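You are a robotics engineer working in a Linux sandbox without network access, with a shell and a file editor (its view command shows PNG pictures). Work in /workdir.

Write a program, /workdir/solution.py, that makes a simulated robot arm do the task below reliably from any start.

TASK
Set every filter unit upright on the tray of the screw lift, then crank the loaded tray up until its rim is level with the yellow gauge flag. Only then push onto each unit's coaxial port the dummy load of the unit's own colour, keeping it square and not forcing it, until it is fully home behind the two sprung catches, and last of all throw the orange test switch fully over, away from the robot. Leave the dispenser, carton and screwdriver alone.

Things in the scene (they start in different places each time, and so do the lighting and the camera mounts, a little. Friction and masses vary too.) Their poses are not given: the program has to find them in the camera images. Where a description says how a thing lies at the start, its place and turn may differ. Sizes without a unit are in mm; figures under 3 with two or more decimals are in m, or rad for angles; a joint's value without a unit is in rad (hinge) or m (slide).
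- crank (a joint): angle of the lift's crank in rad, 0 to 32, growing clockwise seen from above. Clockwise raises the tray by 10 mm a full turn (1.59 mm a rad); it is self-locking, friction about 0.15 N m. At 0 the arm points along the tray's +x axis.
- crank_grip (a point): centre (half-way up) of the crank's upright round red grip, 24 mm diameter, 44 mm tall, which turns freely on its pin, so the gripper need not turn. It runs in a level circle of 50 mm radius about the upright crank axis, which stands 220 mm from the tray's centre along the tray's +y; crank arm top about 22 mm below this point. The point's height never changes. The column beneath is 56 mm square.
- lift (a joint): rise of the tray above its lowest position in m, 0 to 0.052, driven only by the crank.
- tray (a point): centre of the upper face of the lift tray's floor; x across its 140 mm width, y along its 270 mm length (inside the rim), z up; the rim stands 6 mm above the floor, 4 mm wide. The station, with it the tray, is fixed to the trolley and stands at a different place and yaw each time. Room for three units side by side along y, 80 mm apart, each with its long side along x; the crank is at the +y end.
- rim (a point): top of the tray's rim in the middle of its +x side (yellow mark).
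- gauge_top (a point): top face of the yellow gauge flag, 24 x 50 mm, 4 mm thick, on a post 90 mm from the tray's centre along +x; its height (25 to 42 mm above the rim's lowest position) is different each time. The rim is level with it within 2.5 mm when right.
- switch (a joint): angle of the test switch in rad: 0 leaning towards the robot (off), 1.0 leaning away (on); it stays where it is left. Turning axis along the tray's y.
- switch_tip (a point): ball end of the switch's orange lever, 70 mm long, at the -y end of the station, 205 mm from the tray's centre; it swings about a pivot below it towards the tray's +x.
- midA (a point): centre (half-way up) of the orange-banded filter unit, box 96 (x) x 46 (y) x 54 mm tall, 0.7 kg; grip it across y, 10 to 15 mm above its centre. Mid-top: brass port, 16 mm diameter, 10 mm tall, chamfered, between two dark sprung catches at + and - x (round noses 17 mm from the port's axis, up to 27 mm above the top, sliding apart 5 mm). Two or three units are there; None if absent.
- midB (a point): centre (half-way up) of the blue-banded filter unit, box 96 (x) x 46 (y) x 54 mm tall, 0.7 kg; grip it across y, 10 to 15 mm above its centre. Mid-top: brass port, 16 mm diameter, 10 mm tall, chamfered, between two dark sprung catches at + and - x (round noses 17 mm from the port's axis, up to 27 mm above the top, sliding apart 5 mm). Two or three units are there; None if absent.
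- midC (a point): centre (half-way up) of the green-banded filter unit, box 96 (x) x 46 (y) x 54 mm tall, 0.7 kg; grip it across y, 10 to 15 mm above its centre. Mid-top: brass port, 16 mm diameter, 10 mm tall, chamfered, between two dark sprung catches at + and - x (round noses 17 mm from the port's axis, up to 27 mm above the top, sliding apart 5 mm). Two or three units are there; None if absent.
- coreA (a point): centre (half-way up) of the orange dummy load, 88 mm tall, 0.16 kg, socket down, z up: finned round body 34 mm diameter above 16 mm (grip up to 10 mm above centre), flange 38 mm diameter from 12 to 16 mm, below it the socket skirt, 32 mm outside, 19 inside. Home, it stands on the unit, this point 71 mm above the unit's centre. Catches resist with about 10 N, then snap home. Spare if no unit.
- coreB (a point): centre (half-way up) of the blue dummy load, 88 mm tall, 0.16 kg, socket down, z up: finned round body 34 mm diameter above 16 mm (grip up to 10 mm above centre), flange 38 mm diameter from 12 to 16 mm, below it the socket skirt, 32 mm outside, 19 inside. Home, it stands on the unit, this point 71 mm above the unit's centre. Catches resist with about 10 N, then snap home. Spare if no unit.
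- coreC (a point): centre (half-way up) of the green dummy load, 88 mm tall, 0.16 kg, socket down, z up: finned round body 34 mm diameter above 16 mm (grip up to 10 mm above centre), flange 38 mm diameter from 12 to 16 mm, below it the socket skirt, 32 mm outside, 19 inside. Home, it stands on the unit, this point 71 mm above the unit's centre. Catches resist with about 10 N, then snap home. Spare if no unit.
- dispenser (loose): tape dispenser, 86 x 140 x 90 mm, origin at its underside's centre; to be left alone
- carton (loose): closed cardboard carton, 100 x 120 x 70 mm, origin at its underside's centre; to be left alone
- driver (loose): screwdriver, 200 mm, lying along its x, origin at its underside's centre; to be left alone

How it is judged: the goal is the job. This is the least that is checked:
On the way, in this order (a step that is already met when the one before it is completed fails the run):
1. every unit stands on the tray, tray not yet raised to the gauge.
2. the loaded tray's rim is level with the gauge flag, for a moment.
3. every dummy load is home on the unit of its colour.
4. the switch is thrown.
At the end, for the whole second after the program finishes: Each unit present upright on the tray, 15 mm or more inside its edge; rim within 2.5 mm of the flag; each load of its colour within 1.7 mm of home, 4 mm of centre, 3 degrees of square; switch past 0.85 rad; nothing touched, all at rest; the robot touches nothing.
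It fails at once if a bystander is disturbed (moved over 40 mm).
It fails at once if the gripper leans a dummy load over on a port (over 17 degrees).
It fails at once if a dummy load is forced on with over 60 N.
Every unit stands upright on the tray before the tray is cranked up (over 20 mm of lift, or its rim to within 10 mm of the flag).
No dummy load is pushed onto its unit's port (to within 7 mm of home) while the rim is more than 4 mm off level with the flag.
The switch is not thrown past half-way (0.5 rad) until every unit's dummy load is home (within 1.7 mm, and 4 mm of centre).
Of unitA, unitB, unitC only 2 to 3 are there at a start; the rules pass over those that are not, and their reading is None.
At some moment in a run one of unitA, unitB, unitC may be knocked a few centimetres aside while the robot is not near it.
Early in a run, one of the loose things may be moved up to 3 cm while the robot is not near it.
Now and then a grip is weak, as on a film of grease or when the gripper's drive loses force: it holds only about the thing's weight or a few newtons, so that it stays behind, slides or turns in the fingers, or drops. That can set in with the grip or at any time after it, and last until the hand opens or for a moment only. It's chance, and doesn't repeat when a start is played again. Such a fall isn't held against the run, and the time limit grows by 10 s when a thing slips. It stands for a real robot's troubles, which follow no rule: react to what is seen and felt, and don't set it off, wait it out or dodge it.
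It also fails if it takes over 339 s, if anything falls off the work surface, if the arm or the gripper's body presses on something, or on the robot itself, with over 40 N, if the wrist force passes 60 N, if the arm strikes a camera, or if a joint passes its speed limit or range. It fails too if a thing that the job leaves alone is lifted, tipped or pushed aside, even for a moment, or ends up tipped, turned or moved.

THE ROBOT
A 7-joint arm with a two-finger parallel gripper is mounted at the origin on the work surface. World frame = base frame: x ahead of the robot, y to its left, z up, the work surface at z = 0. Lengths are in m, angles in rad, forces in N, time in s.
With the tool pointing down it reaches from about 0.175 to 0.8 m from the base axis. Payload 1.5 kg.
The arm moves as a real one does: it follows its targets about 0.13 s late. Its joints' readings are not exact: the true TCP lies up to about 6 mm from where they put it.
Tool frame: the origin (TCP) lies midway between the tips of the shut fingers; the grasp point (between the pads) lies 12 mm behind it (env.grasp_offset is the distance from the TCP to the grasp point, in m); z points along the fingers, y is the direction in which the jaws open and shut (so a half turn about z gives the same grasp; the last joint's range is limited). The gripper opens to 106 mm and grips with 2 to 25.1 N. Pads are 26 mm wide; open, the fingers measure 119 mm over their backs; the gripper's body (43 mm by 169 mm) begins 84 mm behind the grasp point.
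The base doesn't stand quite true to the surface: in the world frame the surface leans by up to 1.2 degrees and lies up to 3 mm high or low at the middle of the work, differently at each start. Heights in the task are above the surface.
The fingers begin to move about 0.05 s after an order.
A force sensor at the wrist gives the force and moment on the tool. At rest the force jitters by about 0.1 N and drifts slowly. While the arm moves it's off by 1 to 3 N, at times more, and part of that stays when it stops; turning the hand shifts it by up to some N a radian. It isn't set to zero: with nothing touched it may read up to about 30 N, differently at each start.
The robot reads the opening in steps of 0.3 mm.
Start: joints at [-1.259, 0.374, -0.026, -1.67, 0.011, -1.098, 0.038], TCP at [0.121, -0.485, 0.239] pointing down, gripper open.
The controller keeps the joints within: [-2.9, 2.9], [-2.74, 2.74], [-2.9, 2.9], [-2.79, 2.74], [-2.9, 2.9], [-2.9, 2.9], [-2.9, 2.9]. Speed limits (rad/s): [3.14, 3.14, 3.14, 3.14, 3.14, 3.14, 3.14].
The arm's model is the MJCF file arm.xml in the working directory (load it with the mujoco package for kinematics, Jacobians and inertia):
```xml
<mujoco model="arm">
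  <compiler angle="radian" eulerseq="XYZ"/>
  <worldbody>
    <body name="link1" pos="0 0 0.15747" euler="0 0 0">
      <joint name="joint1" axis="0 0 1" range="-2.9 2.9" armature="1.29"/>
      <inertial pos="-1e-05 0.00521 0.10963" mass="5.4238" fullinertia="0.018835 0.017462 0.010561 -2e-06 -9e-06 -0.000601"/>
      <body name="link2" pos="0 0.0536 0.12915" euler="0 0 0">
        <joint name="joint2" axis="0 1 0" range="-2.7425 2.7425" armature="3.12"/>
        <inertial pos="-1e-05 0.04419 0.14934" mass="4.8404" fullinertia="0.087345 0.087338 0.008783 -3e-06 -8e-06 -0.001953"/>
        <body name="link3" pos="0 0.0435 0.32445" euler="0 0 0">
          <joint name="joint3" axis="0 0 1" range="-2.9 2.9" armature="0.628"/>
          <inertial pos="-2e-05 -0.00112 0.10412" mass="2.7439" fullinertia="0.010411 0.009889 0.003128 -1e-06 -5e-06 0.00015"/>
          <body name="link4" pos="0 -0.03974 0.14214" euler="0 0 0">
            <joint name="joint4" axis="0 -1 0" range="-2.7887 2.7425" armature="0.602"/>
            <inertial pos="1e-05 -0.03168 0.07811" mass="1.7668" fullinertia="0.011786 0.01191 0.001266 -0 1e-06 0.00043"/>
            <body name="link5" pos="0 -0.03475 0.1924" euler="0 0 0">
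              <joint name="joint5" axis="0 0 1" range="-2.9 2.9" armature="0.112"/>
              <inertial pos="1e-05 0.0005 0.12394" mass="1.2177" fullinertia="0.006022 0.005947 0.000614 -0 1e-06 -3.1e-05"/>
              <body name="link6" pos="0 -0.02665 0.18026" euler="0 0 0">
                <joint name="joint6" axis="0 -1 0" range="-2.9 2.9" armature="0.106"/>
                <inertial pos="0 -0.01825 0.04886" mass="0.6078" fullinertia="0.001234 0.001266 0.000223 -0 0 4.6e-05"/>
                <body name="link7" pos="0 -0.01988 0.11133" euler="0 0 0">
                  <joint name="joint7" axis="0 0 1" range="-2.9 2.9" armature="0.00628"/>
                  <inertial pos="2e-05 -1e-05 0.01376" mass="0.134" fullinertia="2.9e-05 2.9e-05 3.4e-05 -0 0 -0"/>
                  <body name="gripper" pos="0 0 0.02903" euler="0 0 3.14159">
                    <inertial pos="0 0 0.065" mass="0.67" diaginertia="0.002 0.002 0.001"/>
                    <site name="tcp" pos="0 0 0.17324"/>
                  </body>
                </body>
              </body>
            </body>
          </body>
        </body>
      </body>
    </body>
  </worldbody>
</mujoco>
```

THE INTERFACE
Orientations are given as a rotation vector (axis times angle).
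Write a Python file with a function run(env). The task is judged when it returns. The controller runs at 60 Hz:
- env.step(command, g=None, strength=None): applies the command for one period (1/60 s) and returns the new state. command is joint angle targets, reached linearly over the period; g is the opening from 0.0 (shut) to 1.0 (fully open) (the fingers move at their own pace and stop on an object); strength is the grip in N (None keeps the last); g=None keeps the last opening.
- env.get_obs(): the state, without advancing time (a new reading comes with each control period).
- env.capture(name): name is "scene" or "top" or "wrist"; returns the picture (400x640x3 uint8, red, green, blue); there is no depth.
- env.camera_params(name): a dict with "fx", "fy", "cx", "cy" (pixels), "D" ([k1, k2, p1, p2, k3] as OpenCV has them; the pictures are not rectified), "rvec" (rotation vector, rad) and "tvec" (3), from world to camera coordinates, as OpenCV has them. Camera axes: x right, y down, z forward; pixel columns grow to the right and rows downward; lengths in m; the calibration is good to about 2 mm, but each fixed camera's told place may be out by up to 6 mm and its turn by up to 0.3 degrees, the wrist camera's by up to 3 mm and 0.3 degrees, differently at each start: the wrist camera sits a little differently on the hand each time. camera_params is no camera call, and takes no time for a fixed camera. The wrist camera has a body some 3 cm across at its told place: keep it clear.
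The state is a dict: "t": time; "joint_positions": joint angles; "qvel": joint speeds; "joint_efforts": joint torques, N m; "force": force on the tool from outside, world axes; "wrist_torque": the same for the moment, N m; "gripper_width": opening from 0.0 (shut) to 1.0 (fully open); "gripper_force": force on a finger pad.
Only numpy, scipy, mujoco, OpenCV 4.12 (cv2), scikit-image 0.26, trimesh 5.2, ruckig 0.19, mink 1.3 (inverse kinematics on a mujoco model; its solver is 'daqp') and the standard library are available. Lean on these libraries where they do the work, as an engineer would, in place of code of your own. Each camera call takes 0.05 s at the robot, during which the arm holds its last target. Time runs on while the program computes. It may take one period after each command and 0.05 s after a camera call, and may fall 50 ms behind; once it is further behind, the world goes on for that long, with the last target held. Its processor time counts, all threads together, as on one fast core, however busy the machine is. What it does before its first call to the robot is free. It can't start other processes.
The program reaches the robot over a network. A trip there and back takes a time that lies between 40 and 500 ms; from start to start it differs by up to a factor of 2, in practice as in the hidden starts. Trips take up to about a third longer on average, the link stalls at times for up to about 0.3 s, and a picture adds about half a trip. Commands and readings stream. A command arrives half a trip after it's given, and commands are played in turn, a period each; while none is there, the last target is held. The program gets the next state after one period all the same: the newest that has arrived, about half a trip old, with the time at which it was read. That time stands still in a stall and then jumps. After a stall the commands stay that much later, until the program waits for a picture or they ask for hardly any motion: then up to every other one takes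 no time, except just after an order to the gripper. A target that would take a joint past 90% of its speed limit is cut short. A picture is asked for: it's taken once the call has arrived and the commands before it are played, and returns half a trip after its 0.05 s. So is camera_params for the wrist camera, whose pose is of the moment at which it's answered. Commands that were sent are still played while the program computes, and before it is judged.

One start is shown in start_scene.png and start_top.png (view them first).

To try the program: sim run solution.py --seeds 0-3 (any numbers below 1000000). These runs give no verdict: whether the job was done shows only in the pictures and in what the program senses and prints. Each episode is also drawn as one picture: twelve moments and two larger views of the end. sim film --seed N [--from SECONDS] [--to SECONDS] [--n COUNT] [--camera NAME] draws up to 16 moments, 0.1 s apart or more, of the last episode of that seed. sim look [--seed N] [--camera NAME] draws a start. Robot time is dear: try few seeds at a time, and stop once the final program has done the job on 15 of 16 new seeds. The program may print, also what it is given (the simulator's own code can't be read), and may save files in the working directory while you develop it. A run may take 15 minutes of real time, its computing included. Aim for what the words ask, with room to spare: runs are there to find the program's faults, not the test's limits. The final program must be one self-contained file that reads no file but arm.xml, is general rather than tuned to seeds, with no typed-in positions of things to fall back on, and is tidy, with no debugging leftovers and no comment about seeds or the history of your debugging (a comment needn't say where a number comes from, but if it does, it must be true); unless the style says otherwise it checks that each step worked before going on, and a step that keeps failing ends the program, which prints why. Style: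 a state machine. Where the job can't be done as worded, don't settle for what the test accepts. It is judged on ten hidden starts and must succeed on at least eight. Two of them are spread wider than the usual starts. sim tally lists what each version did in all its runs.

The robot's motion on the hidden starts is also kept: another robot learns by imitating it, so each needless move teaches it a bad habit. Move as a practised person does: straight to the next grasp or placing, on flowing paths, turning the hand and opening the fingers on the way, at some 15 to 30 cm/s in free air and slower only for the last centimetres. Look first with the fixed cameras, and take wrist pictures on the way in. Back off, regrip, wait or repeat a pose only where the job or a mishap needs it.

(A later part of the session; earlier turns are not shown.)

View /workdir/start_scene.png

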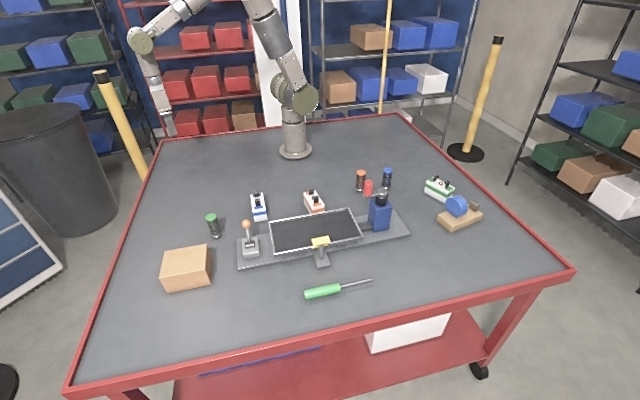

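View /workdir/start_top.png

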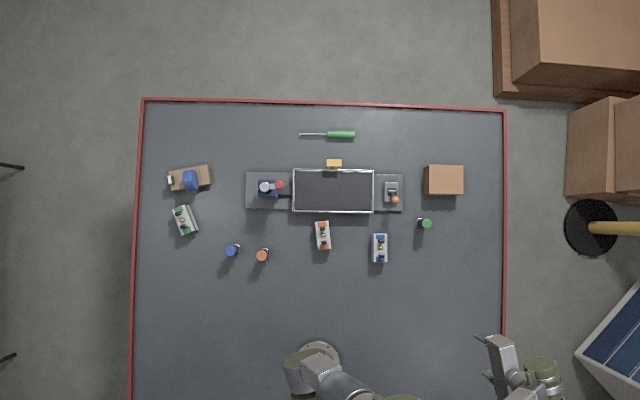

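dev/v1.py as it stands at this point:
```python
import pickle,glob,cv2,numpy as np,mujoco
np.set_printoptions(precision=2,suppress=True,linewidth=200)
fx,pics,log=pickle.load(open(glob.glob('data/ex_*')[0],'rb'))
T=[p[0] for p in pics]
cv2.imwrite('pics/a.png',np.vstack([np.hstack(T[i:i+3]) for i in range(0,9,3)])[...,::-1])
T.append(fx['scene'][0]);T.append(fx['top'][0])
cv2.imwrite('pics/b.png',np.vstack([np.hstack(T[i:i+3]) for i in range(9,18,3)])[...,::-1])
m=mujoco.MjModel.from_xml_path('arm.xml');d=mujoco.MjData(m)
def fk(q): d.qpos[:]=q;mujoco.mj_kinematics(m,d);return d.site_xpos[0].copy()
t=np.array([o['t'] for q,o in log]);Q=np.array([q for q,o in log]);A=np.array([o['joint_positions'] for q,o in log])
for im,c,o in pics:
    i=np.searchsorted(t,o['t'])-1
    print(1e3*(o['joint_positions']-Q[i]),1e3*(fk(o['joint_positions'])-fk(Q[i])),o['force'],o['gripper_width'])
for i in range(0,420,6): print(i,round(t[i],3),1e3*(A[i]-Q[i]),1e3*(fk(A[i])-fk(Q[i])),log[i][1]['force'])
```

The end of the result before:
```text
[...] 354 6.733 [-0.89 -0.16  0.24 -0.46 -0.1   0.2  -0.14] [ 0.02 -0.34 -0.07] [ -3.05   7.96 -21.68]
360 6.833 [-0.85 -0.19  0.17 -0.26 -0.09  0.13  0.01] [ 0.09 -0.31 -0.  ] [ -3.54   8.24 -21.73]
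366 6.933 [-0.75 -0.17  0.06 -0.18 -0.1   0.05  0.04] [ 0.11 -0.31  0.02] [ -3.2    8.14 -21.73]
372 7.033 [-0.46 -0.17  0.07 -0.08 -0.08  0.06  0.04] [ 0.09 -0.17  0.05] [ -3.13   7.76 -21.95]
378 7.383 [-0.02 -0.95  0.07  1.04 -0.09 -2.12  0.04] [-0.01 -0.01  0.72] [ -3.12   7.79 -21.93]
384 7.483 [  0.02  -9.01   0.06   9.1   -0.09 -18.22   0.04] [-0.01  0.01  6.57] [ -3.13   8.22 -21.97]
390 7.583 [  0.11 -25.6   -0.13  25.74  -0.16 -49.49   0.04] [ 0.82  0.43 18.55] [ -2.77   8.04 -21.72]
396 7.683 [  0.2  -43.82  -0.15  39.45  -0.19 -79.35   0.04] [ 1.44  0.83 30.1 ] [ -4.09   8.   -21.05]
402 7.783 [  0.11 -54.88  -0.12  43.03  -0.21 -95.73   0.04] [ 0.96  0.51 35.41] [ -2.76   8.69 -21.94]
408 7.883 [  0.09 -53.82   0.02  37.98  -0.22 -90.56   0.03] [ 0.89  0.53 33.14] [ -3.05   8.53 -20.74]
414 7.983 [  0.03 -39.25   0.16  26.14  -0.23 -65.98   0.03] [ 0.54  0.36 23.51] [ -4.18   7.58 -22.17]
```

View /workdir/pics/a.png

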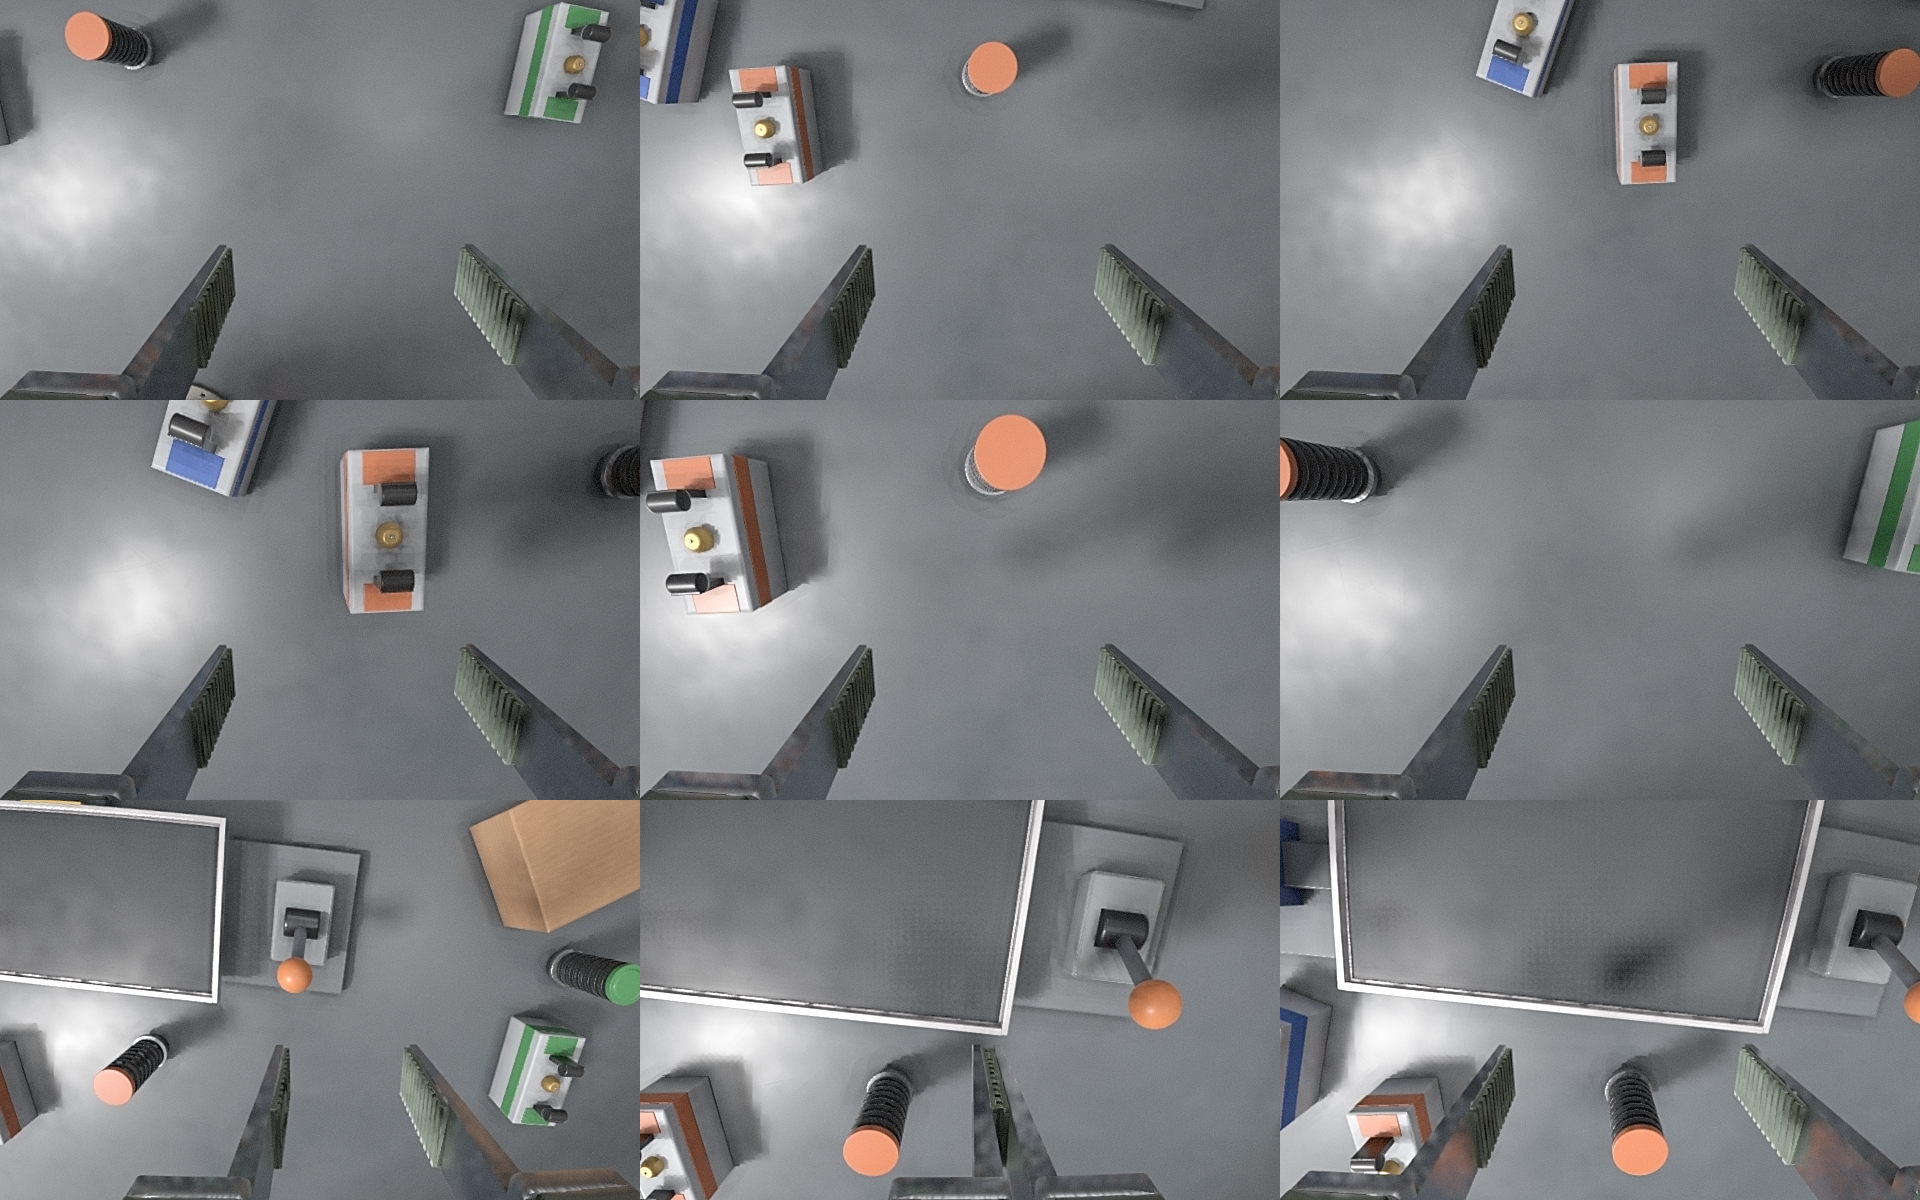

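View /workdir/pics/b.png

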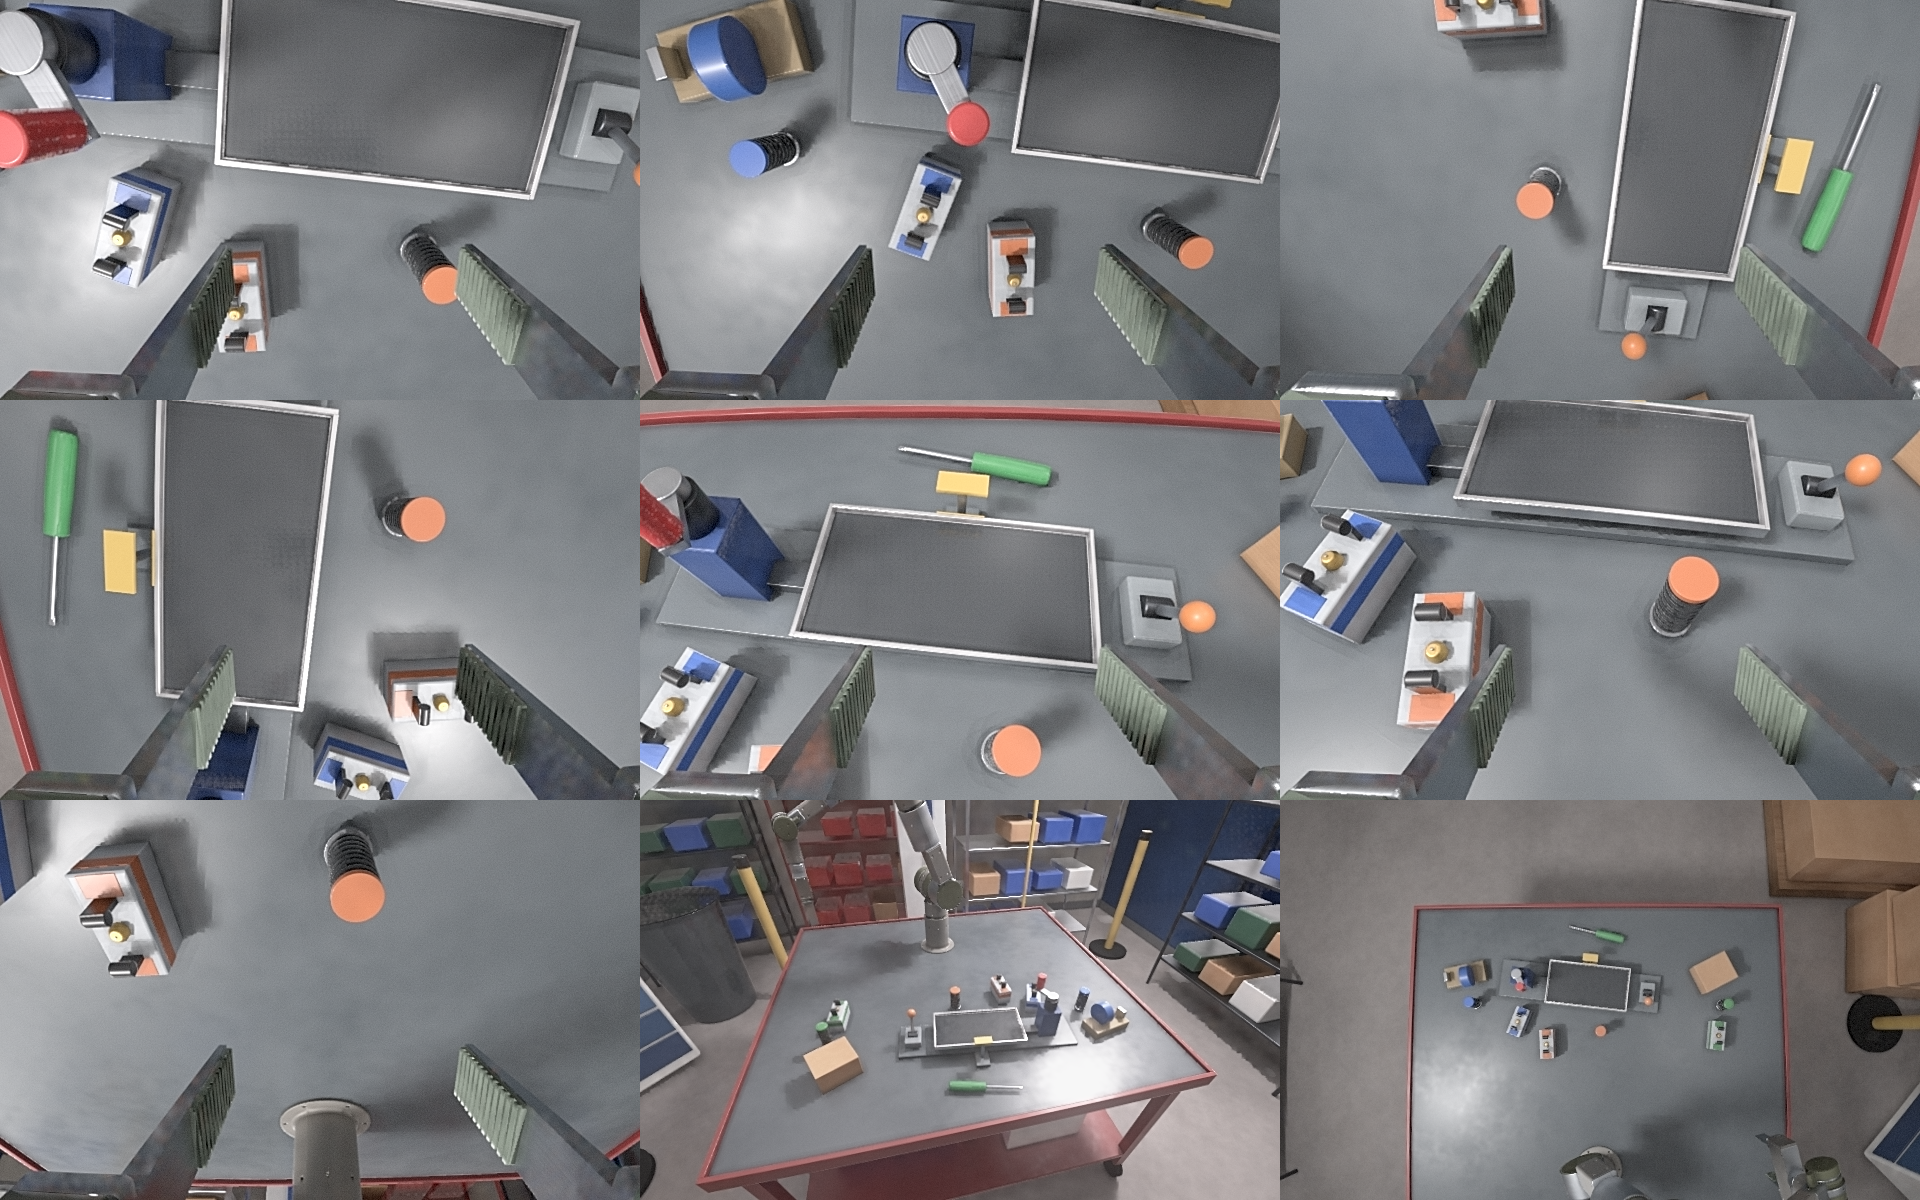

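```bash
cd /workdir; cat > dev/v2.py <<'E'
import pickle,glob,cv2,numpy as np
fx,pics,log=pickle.load(open(glob.glob('data/ex_*')[0],'rb'))
def z(im,x,y,w,h,s): 
    o=cv2.resize(im[y:y+h,x:x+w],None,fx=s,fy=s,interpolation=cv2.INTER_CUBIC)
    for a in range(-(-x//20)*20,x+w,20): cv2.putText(o,str(a),(int((a-x+.5)*s),12),0,.4,(255,255,0));o[14:24,int((a-x+.5)*s)]=255
    for a in range(-(-y//20)*20,y+h,20): cv2.putText(o,str(a),(0,int((a-y+.5)*s)),0,.4,(255,255,0));o[int((a-y+.5)*s),20:34]=255
    return o
T=[z(pics[3][0],320,30,150,200,4),z(pics[4][0],0,30,150,200,4),z(pics[14][0],80,150,150,200,4),
z(pics[8][0],150,200,150,200,4),z(pics[8][0],430,200,150,200,4),z(pics[15][0],290,0,150,200,4)]
cv2.imwrite('pics/a.png',np.vstack([np.hstack(T[i:i+3]) for i in range(0,6,3)])[...,::-1])
T=[z(fx['scene'][0],160,150,360,150,5),z(pics[13][0],260,50,360,200,5)]
cv2.imwrite('pics/b.png',np.vstack(T)[...,::-1])
E
python dev/v2.py; sim film --seed 0 --from 14 --to 30 --n 6
```

View /workdir/pics/a.png

View /workdir/pics/b.png

View /workdir/pics/film_9_0.png

```text
picture: /workdir/pics/part_0_0.png
```

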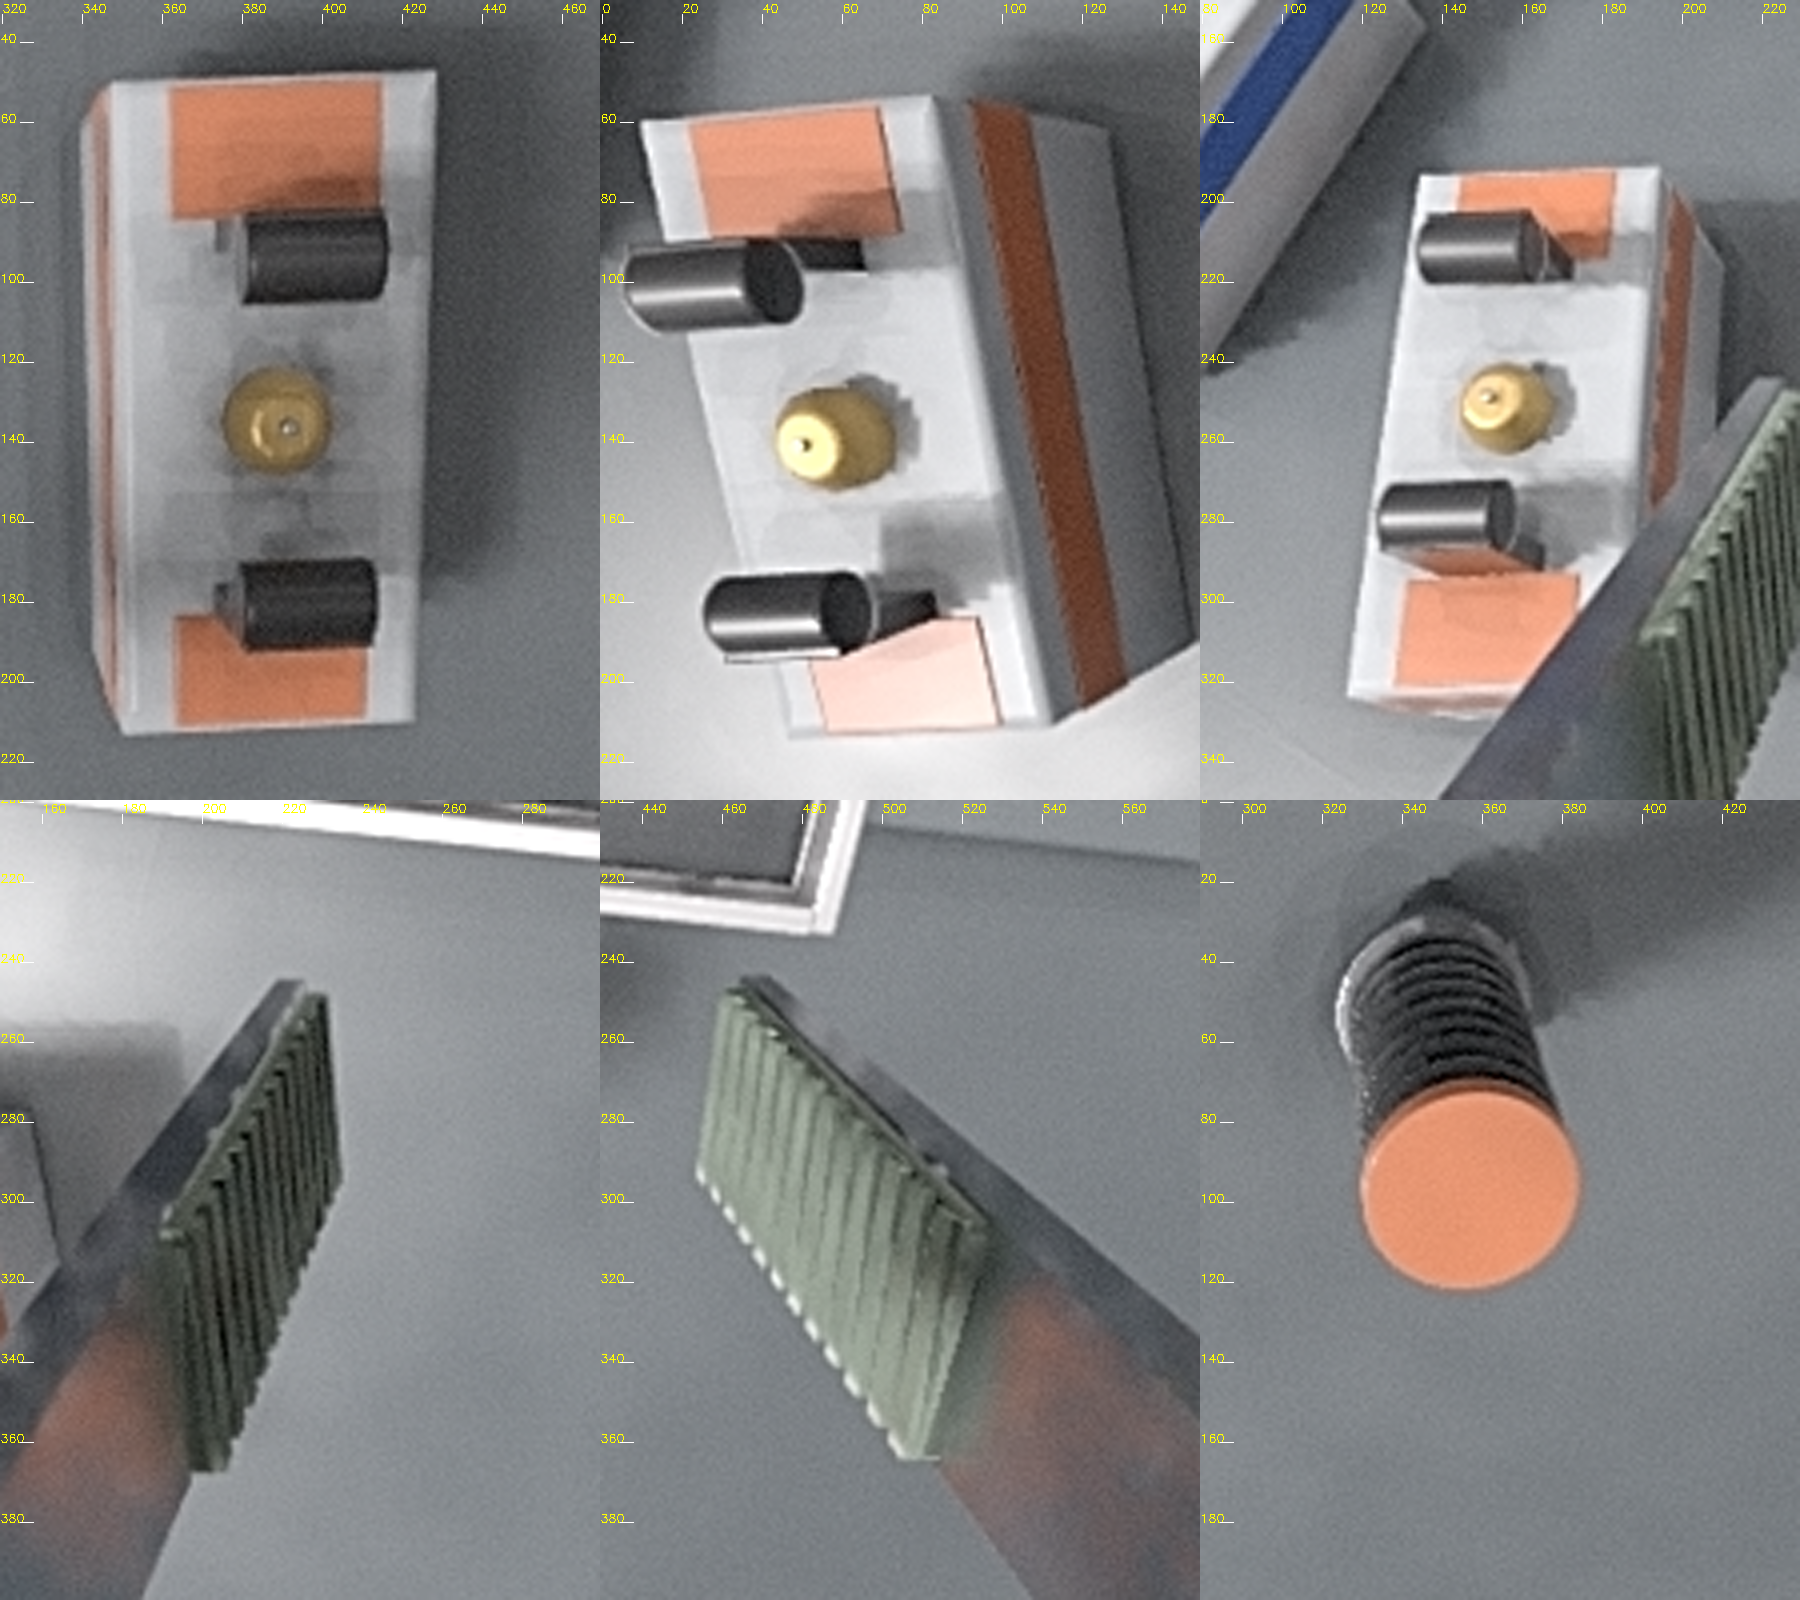

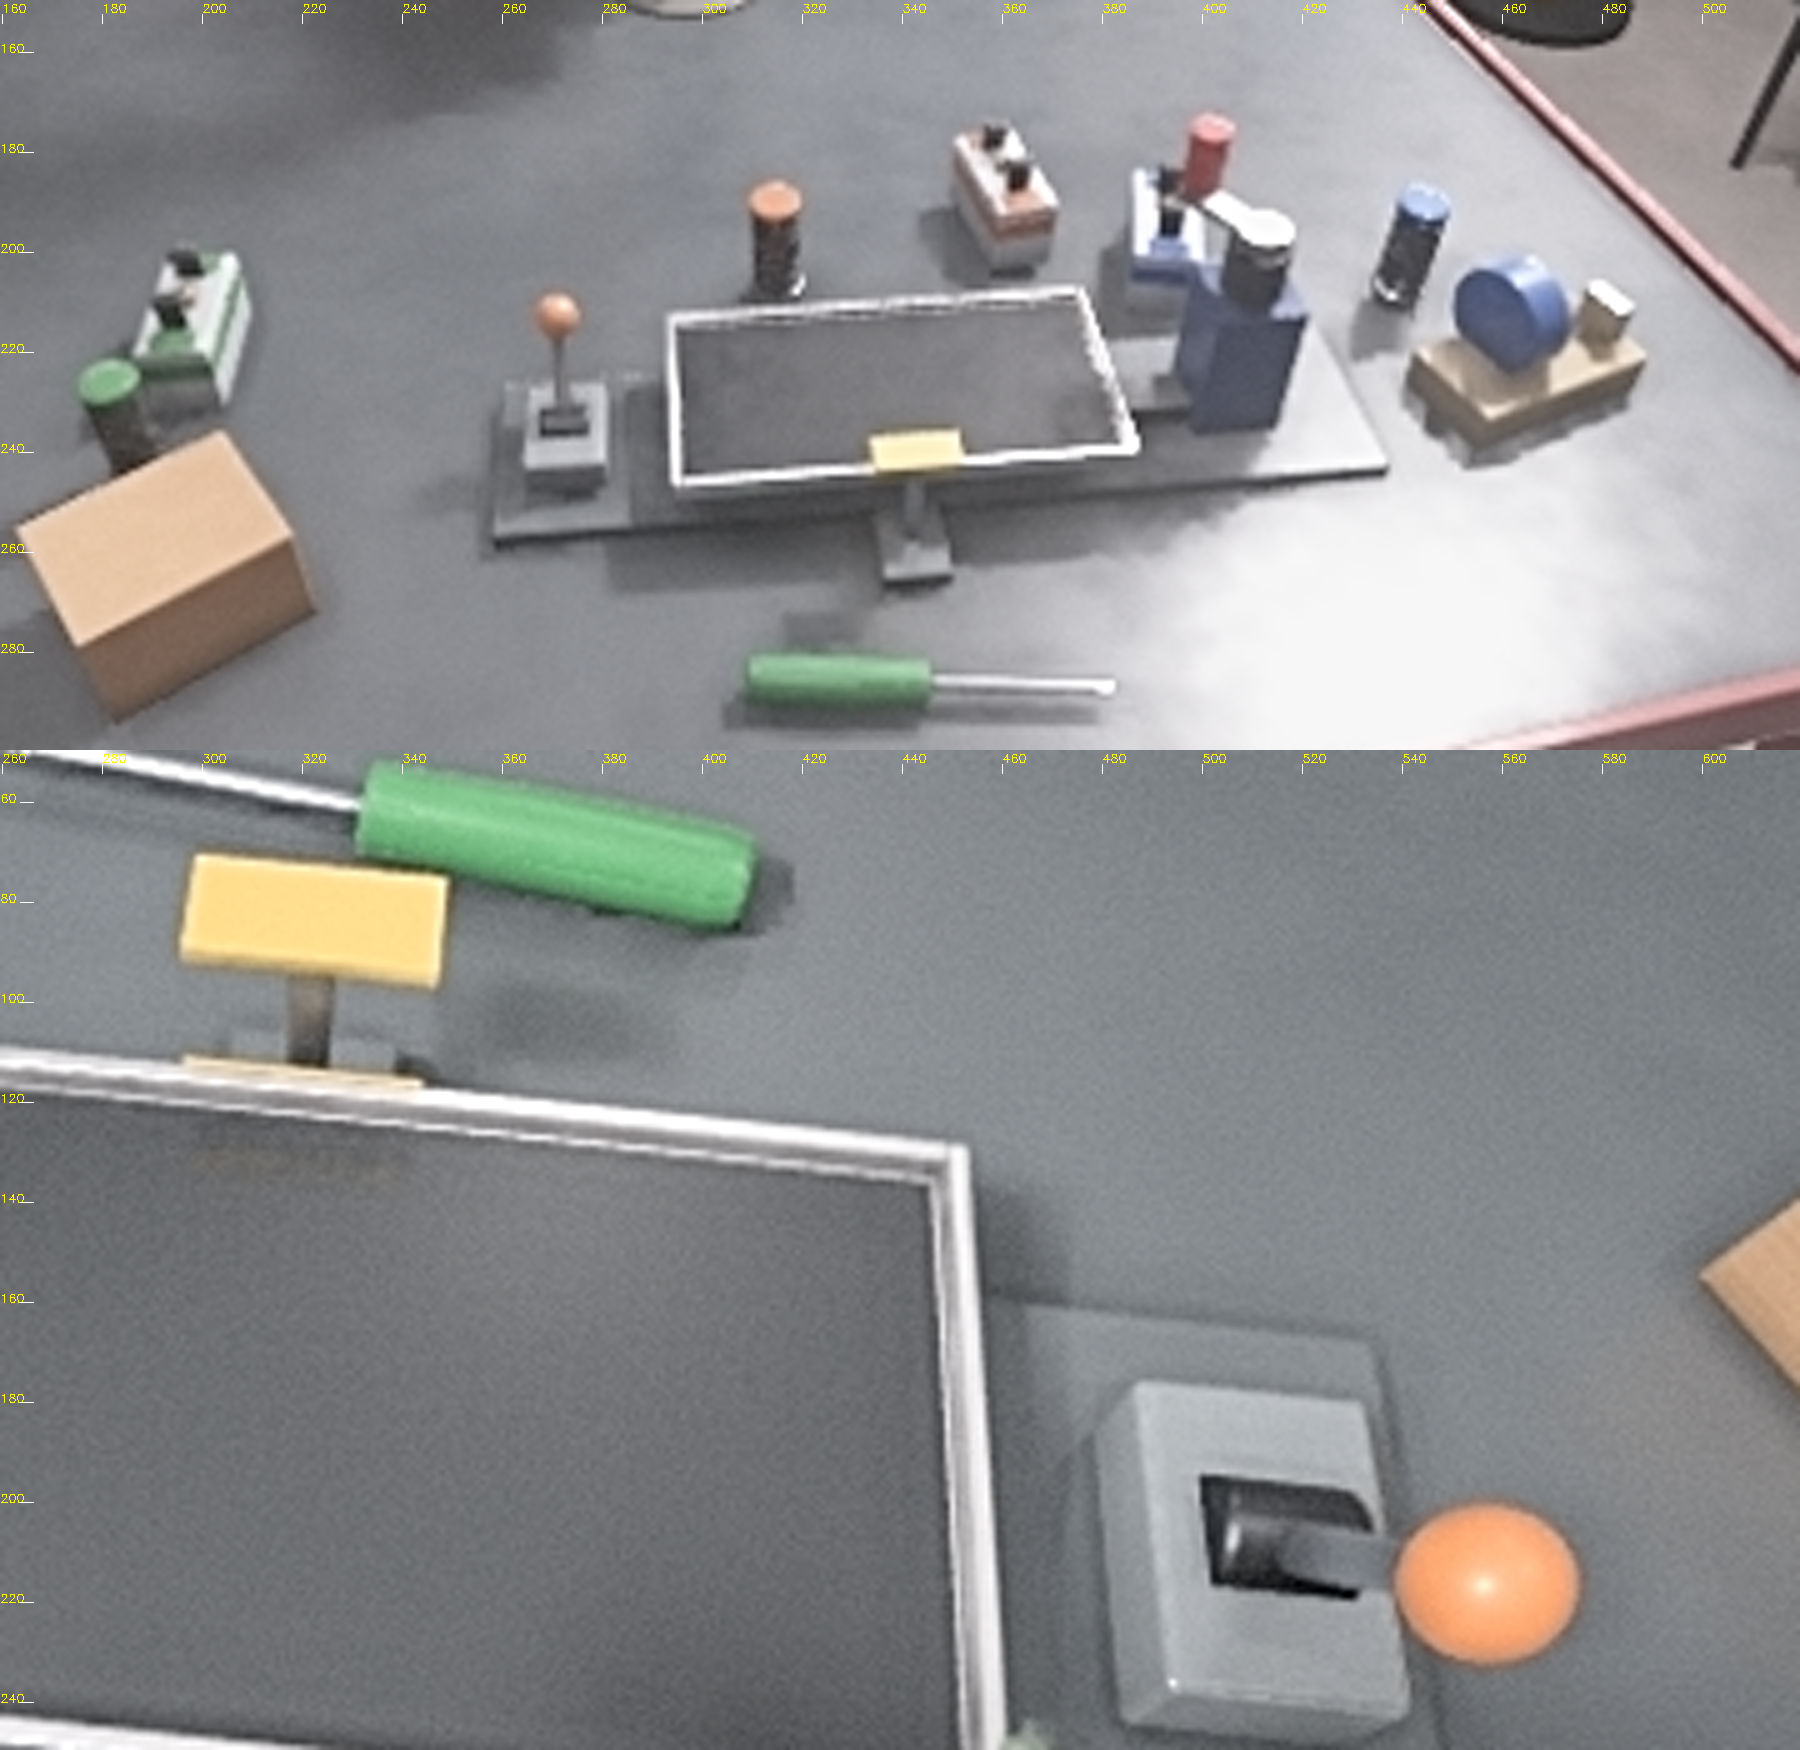

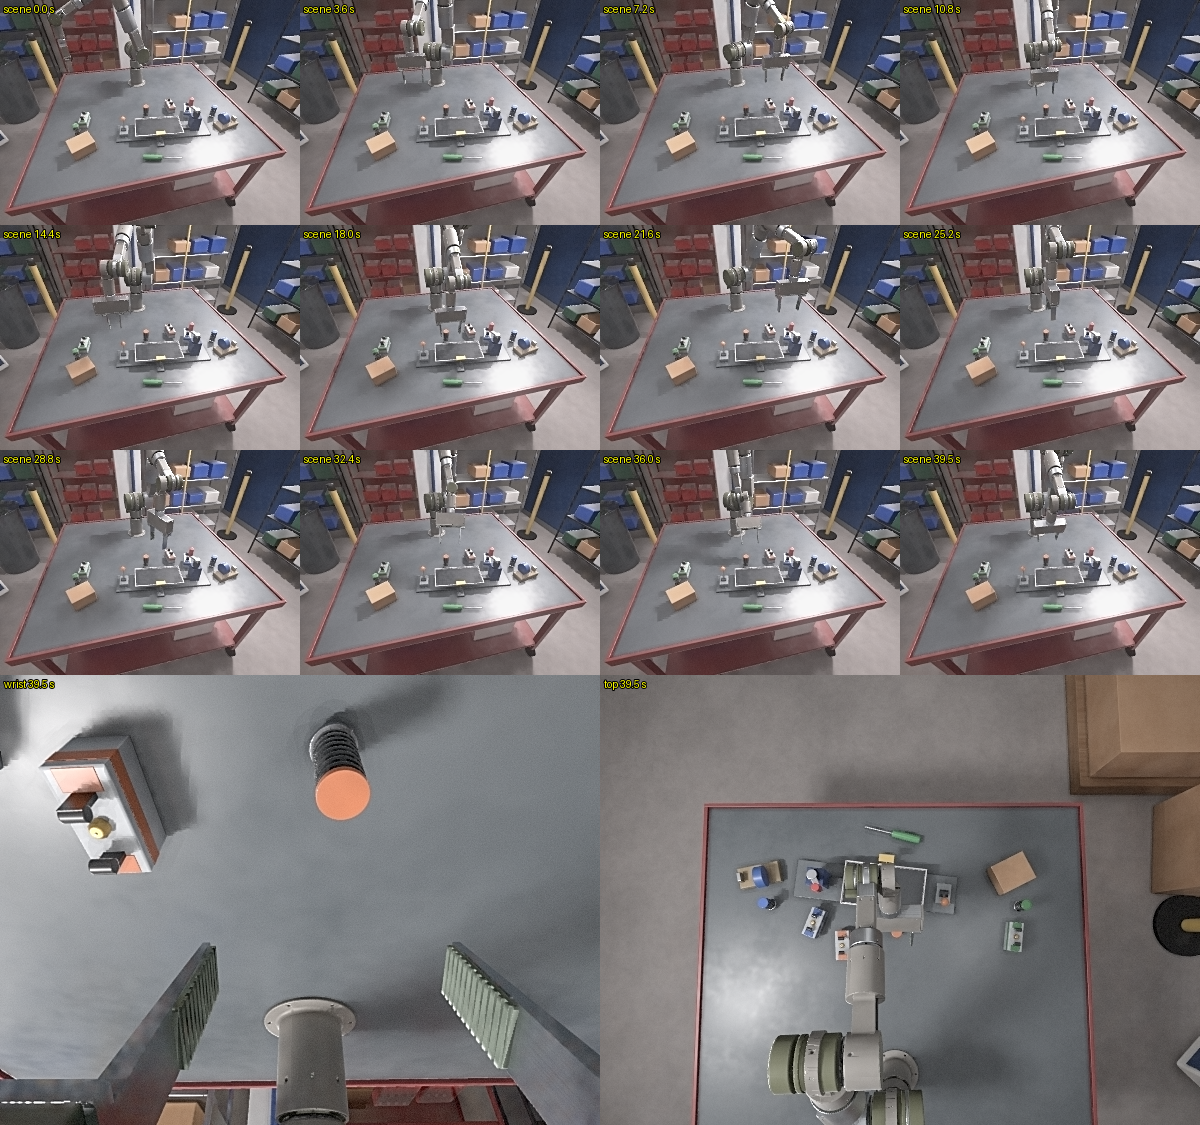

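```bash
cd /workdir; cat > dev/v3.py <<'E'
import pickle,glob,cv2,numpy as np
from scipy.spatial.transform import Rotation as Ro
np.set_printoptions(precision=1,suppress=True,linewidth=200)
fx,pics,log=pickle.load(open(glob.glob('data/ex_*')[0],'rb'))
def ray(i,u,v):
    c=pics[i][1] if isinstance(i,int) else fx[i][1];K=np.array([[c['fx'],0,c['cx']],[0,c['fy'],c['cy']],[0,0,1]])
    n=cv2.undistortPoints(np.array([[[u,v]]],float),K,c['D'])[0,0];R=Ro.from_rotvec(c['rvec']).as_matrix()
    d=R.T@[n[0],n[1],1];return -R.T@c['tvec'],d/np.linalg.norm(d)
def tri(name,*a):
    A=0;b=0;rs=[ray(*x) for x in a]
    for C,d in rs: P=np.eye(3)-np.outer(d,d);A=A+P;b=b+P@C
    X=np.linalg.solve(A,b);print(name,X*1e3,np.array([np.linalg.norm(np.cross(X-C,d))*1e3 for C,d in rs]));return X
def onz(name,i,u,v,z):
    C,d=ray(i,u,v);X=C+d*(z-C[2])/d[2];print(name,X*1e3);return X
tri('rim corner -x-y',(6,218,202),(7,367,235),(8,488,233),(9,533,198),(10,622,182))
tri('rim corner +x-y',(9,580,21),(13,453,129),(6,227,18))
tri('rim corner -x+y',(9,215,164),(10,373,152),(8,57,188),(13,150,235))
tri('ball',(6,294,175),(7,515,204),(11,353,346),(13,557,216.5),(14,583,69))
tri('pivot',(6,301,122),(7,481,128),(13,518,207),(14,540,86))
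tri('grip top',(10,328,124),(9,2,138),('scene',402,175))
tri('hub top',(10,291,46),(9,12,42),(13,36,90))
tri('flag',(13,322.5,83),(11,514,166),(12,119,162))
tri('cap',(0,88,36),(1,352,67),(2,619,72),(4,373,52),(15,355.5,97))
p=tri('port',(3,391.5,136.5),(4,50.5,140.5),(14,151.5,249))
for n,a in dict(c1=[(3,428,47.5),(4,83,53.5),(14,194,191)],c2=[(3,348,50.5),(4,10,59.5),(14,134.5,193.5)],c3=[(3,423,209.5),(4,111,211)],
 p1=[(3,414.5,49),(4,69.5,56),(14,183.5,192.5)],p2=[(3,361.5,51.5),(4,22,61),(14,144,193.5)],p3=[(3,363,183.5),(14,131,294.5)],p4=[(3,364,211.5),(4,57,212),(14,128.5,321)],p5=[(3,411,209.5),(4,99.5,210.5)],
 b1=[(4,127,62),(14,210,217)]).items(): tri(n,*a)
tri('plate',(6,362,50),(7,543,42),(13,534,168));tri('plate2',(6,345,193),(13,552,280),(14,573,160));tri('plate3',(10,211,120),(13,16,222),(14,31,108))
tri('box',(6,334,82),(7,525,79),(13,532,180))
tri('col',(10,331,93),(13,98,98),(9,88,98))
import mujoco
m=mujoco.MjModel.from_xml_path('arm.xml');d=mujoco.MjData(m)
d.qpos[:]=pics[8][2]['joint_positions'];mujoco.mj_kinematics(m,d);p=d.site_xpos[0];R=d.site_xmat[0].reshape(3,3)
for n,u,v,y in [('Ltipf',230.5,248,-.053),('Ltipb',235,295,-.053),('Ltopf',193,308,-.053),('Ltopb',205,367,-.053),('Rtipf',459,247.5,.053),('Rtipb',453.5,294,.053),('Rtopf',523,306,.053),('Rtopb',506,364,.053)]:
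    C,dd=ray(8,u,v);C=R.T@(C-p);dd=R.T@dd;print(n,1e3*(C+dd*(y-C[1])/dd[1]))
for n,u,v in [('brk',125,372),('brk2',22,372),('tipout',219,245),('tipout',472,244)]:
    C,dd=ray(8,u,v);C=R.T@(C-p);dd=R.T@dd;print(n,1e3*(C+dd*(.013-C[0])/dd[0]))
E
python dev/v3.py
```

```text
rim corner -x-y [ 541.9 -100.5   55.3] [2.2 1.7 0.7 1.4 3. ]
rim corner +x-y [ 689.2 -117.1   55. ] [1.3 1.4 1.7]
rim corner -x+y [574.1 176.9  60.9] [0.5 1.8 1.1 1.6]
ball [ 574.5 -169.5   98.8] [2.1 0.8 3.2 1.7 3.4]
pivot [ 607.8 -173.9   39.9] [0.7 1.  0.7 1. ]
grip top [612.  225.5 215.9] [1.4 4.  3.5]
hub top [659.8 250.9 155.2] [1.6 6.3 5.6]
flag [721.5  20.3  90.9] [3.1 2.9 2.9]
cap [477.6 -12.6  88.2] [2.3 0.6 2.1 1.8 0.9]
port [434.4 170.8  68.4] [1.  0.2 0.9]
c1 [483.9 150.1  57.2] [1.1 0.4 0.9]
c2 [481.8 195.9  58.6] [1.  0.3 1.2]
c3 [388.2 145.6  59.1] [0.6 0.6]
p1 [482.7 158.   57.9] [1.3 0.3 1.1]
p2 [481.1 188.2  59. ] [1.1 0.3 0.8]
p3 [404.7 184.6  57.8] [0.7 0.7]
p4 [386.8 183.2  58.6] [0.5 0.2 0.4]
p5 [388.4 153.3  59.2] [0.4 0.4]
b1 [484.  152.6  -0. ] [0.2 0.2]
plate [ 669.2 -228.2    7.8] [0.8 1.6 1.2]
plate2 [ 538.9 -212.9    7.9] [4.5 0.7 3.9]
plate3 [603.  351.2  13.2] [2.8 0.7 2.1]
box [ 640.4 -202.1   34.5] [0.1 0.9 0.9]
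col [635.6 210.2 156.2] [13.5 22.6 10.3]
Ltipf [  9.7 -53.   -1.9]
Ltipb [-15.9 -53.   -0.2]
Ltopf [ 11.6 -53.  -54.5]
Ltopb [-15.2 -53.  -50.4]
Rtipf [ 9.7 53.  -1.6]
Rtipb [-14.4  53.   -2.3]
Rtopf [ 12.2  53.  -55.1]
Rtopb [-12.8  53.  -52.7]
brk [ 13.  -59.7 -84.8]
brk2 [ 13.  -85.3 -86.5]
tipout [ 13.  -56.9  -6.3]
tipout [13.  57.1 -5.4]
```

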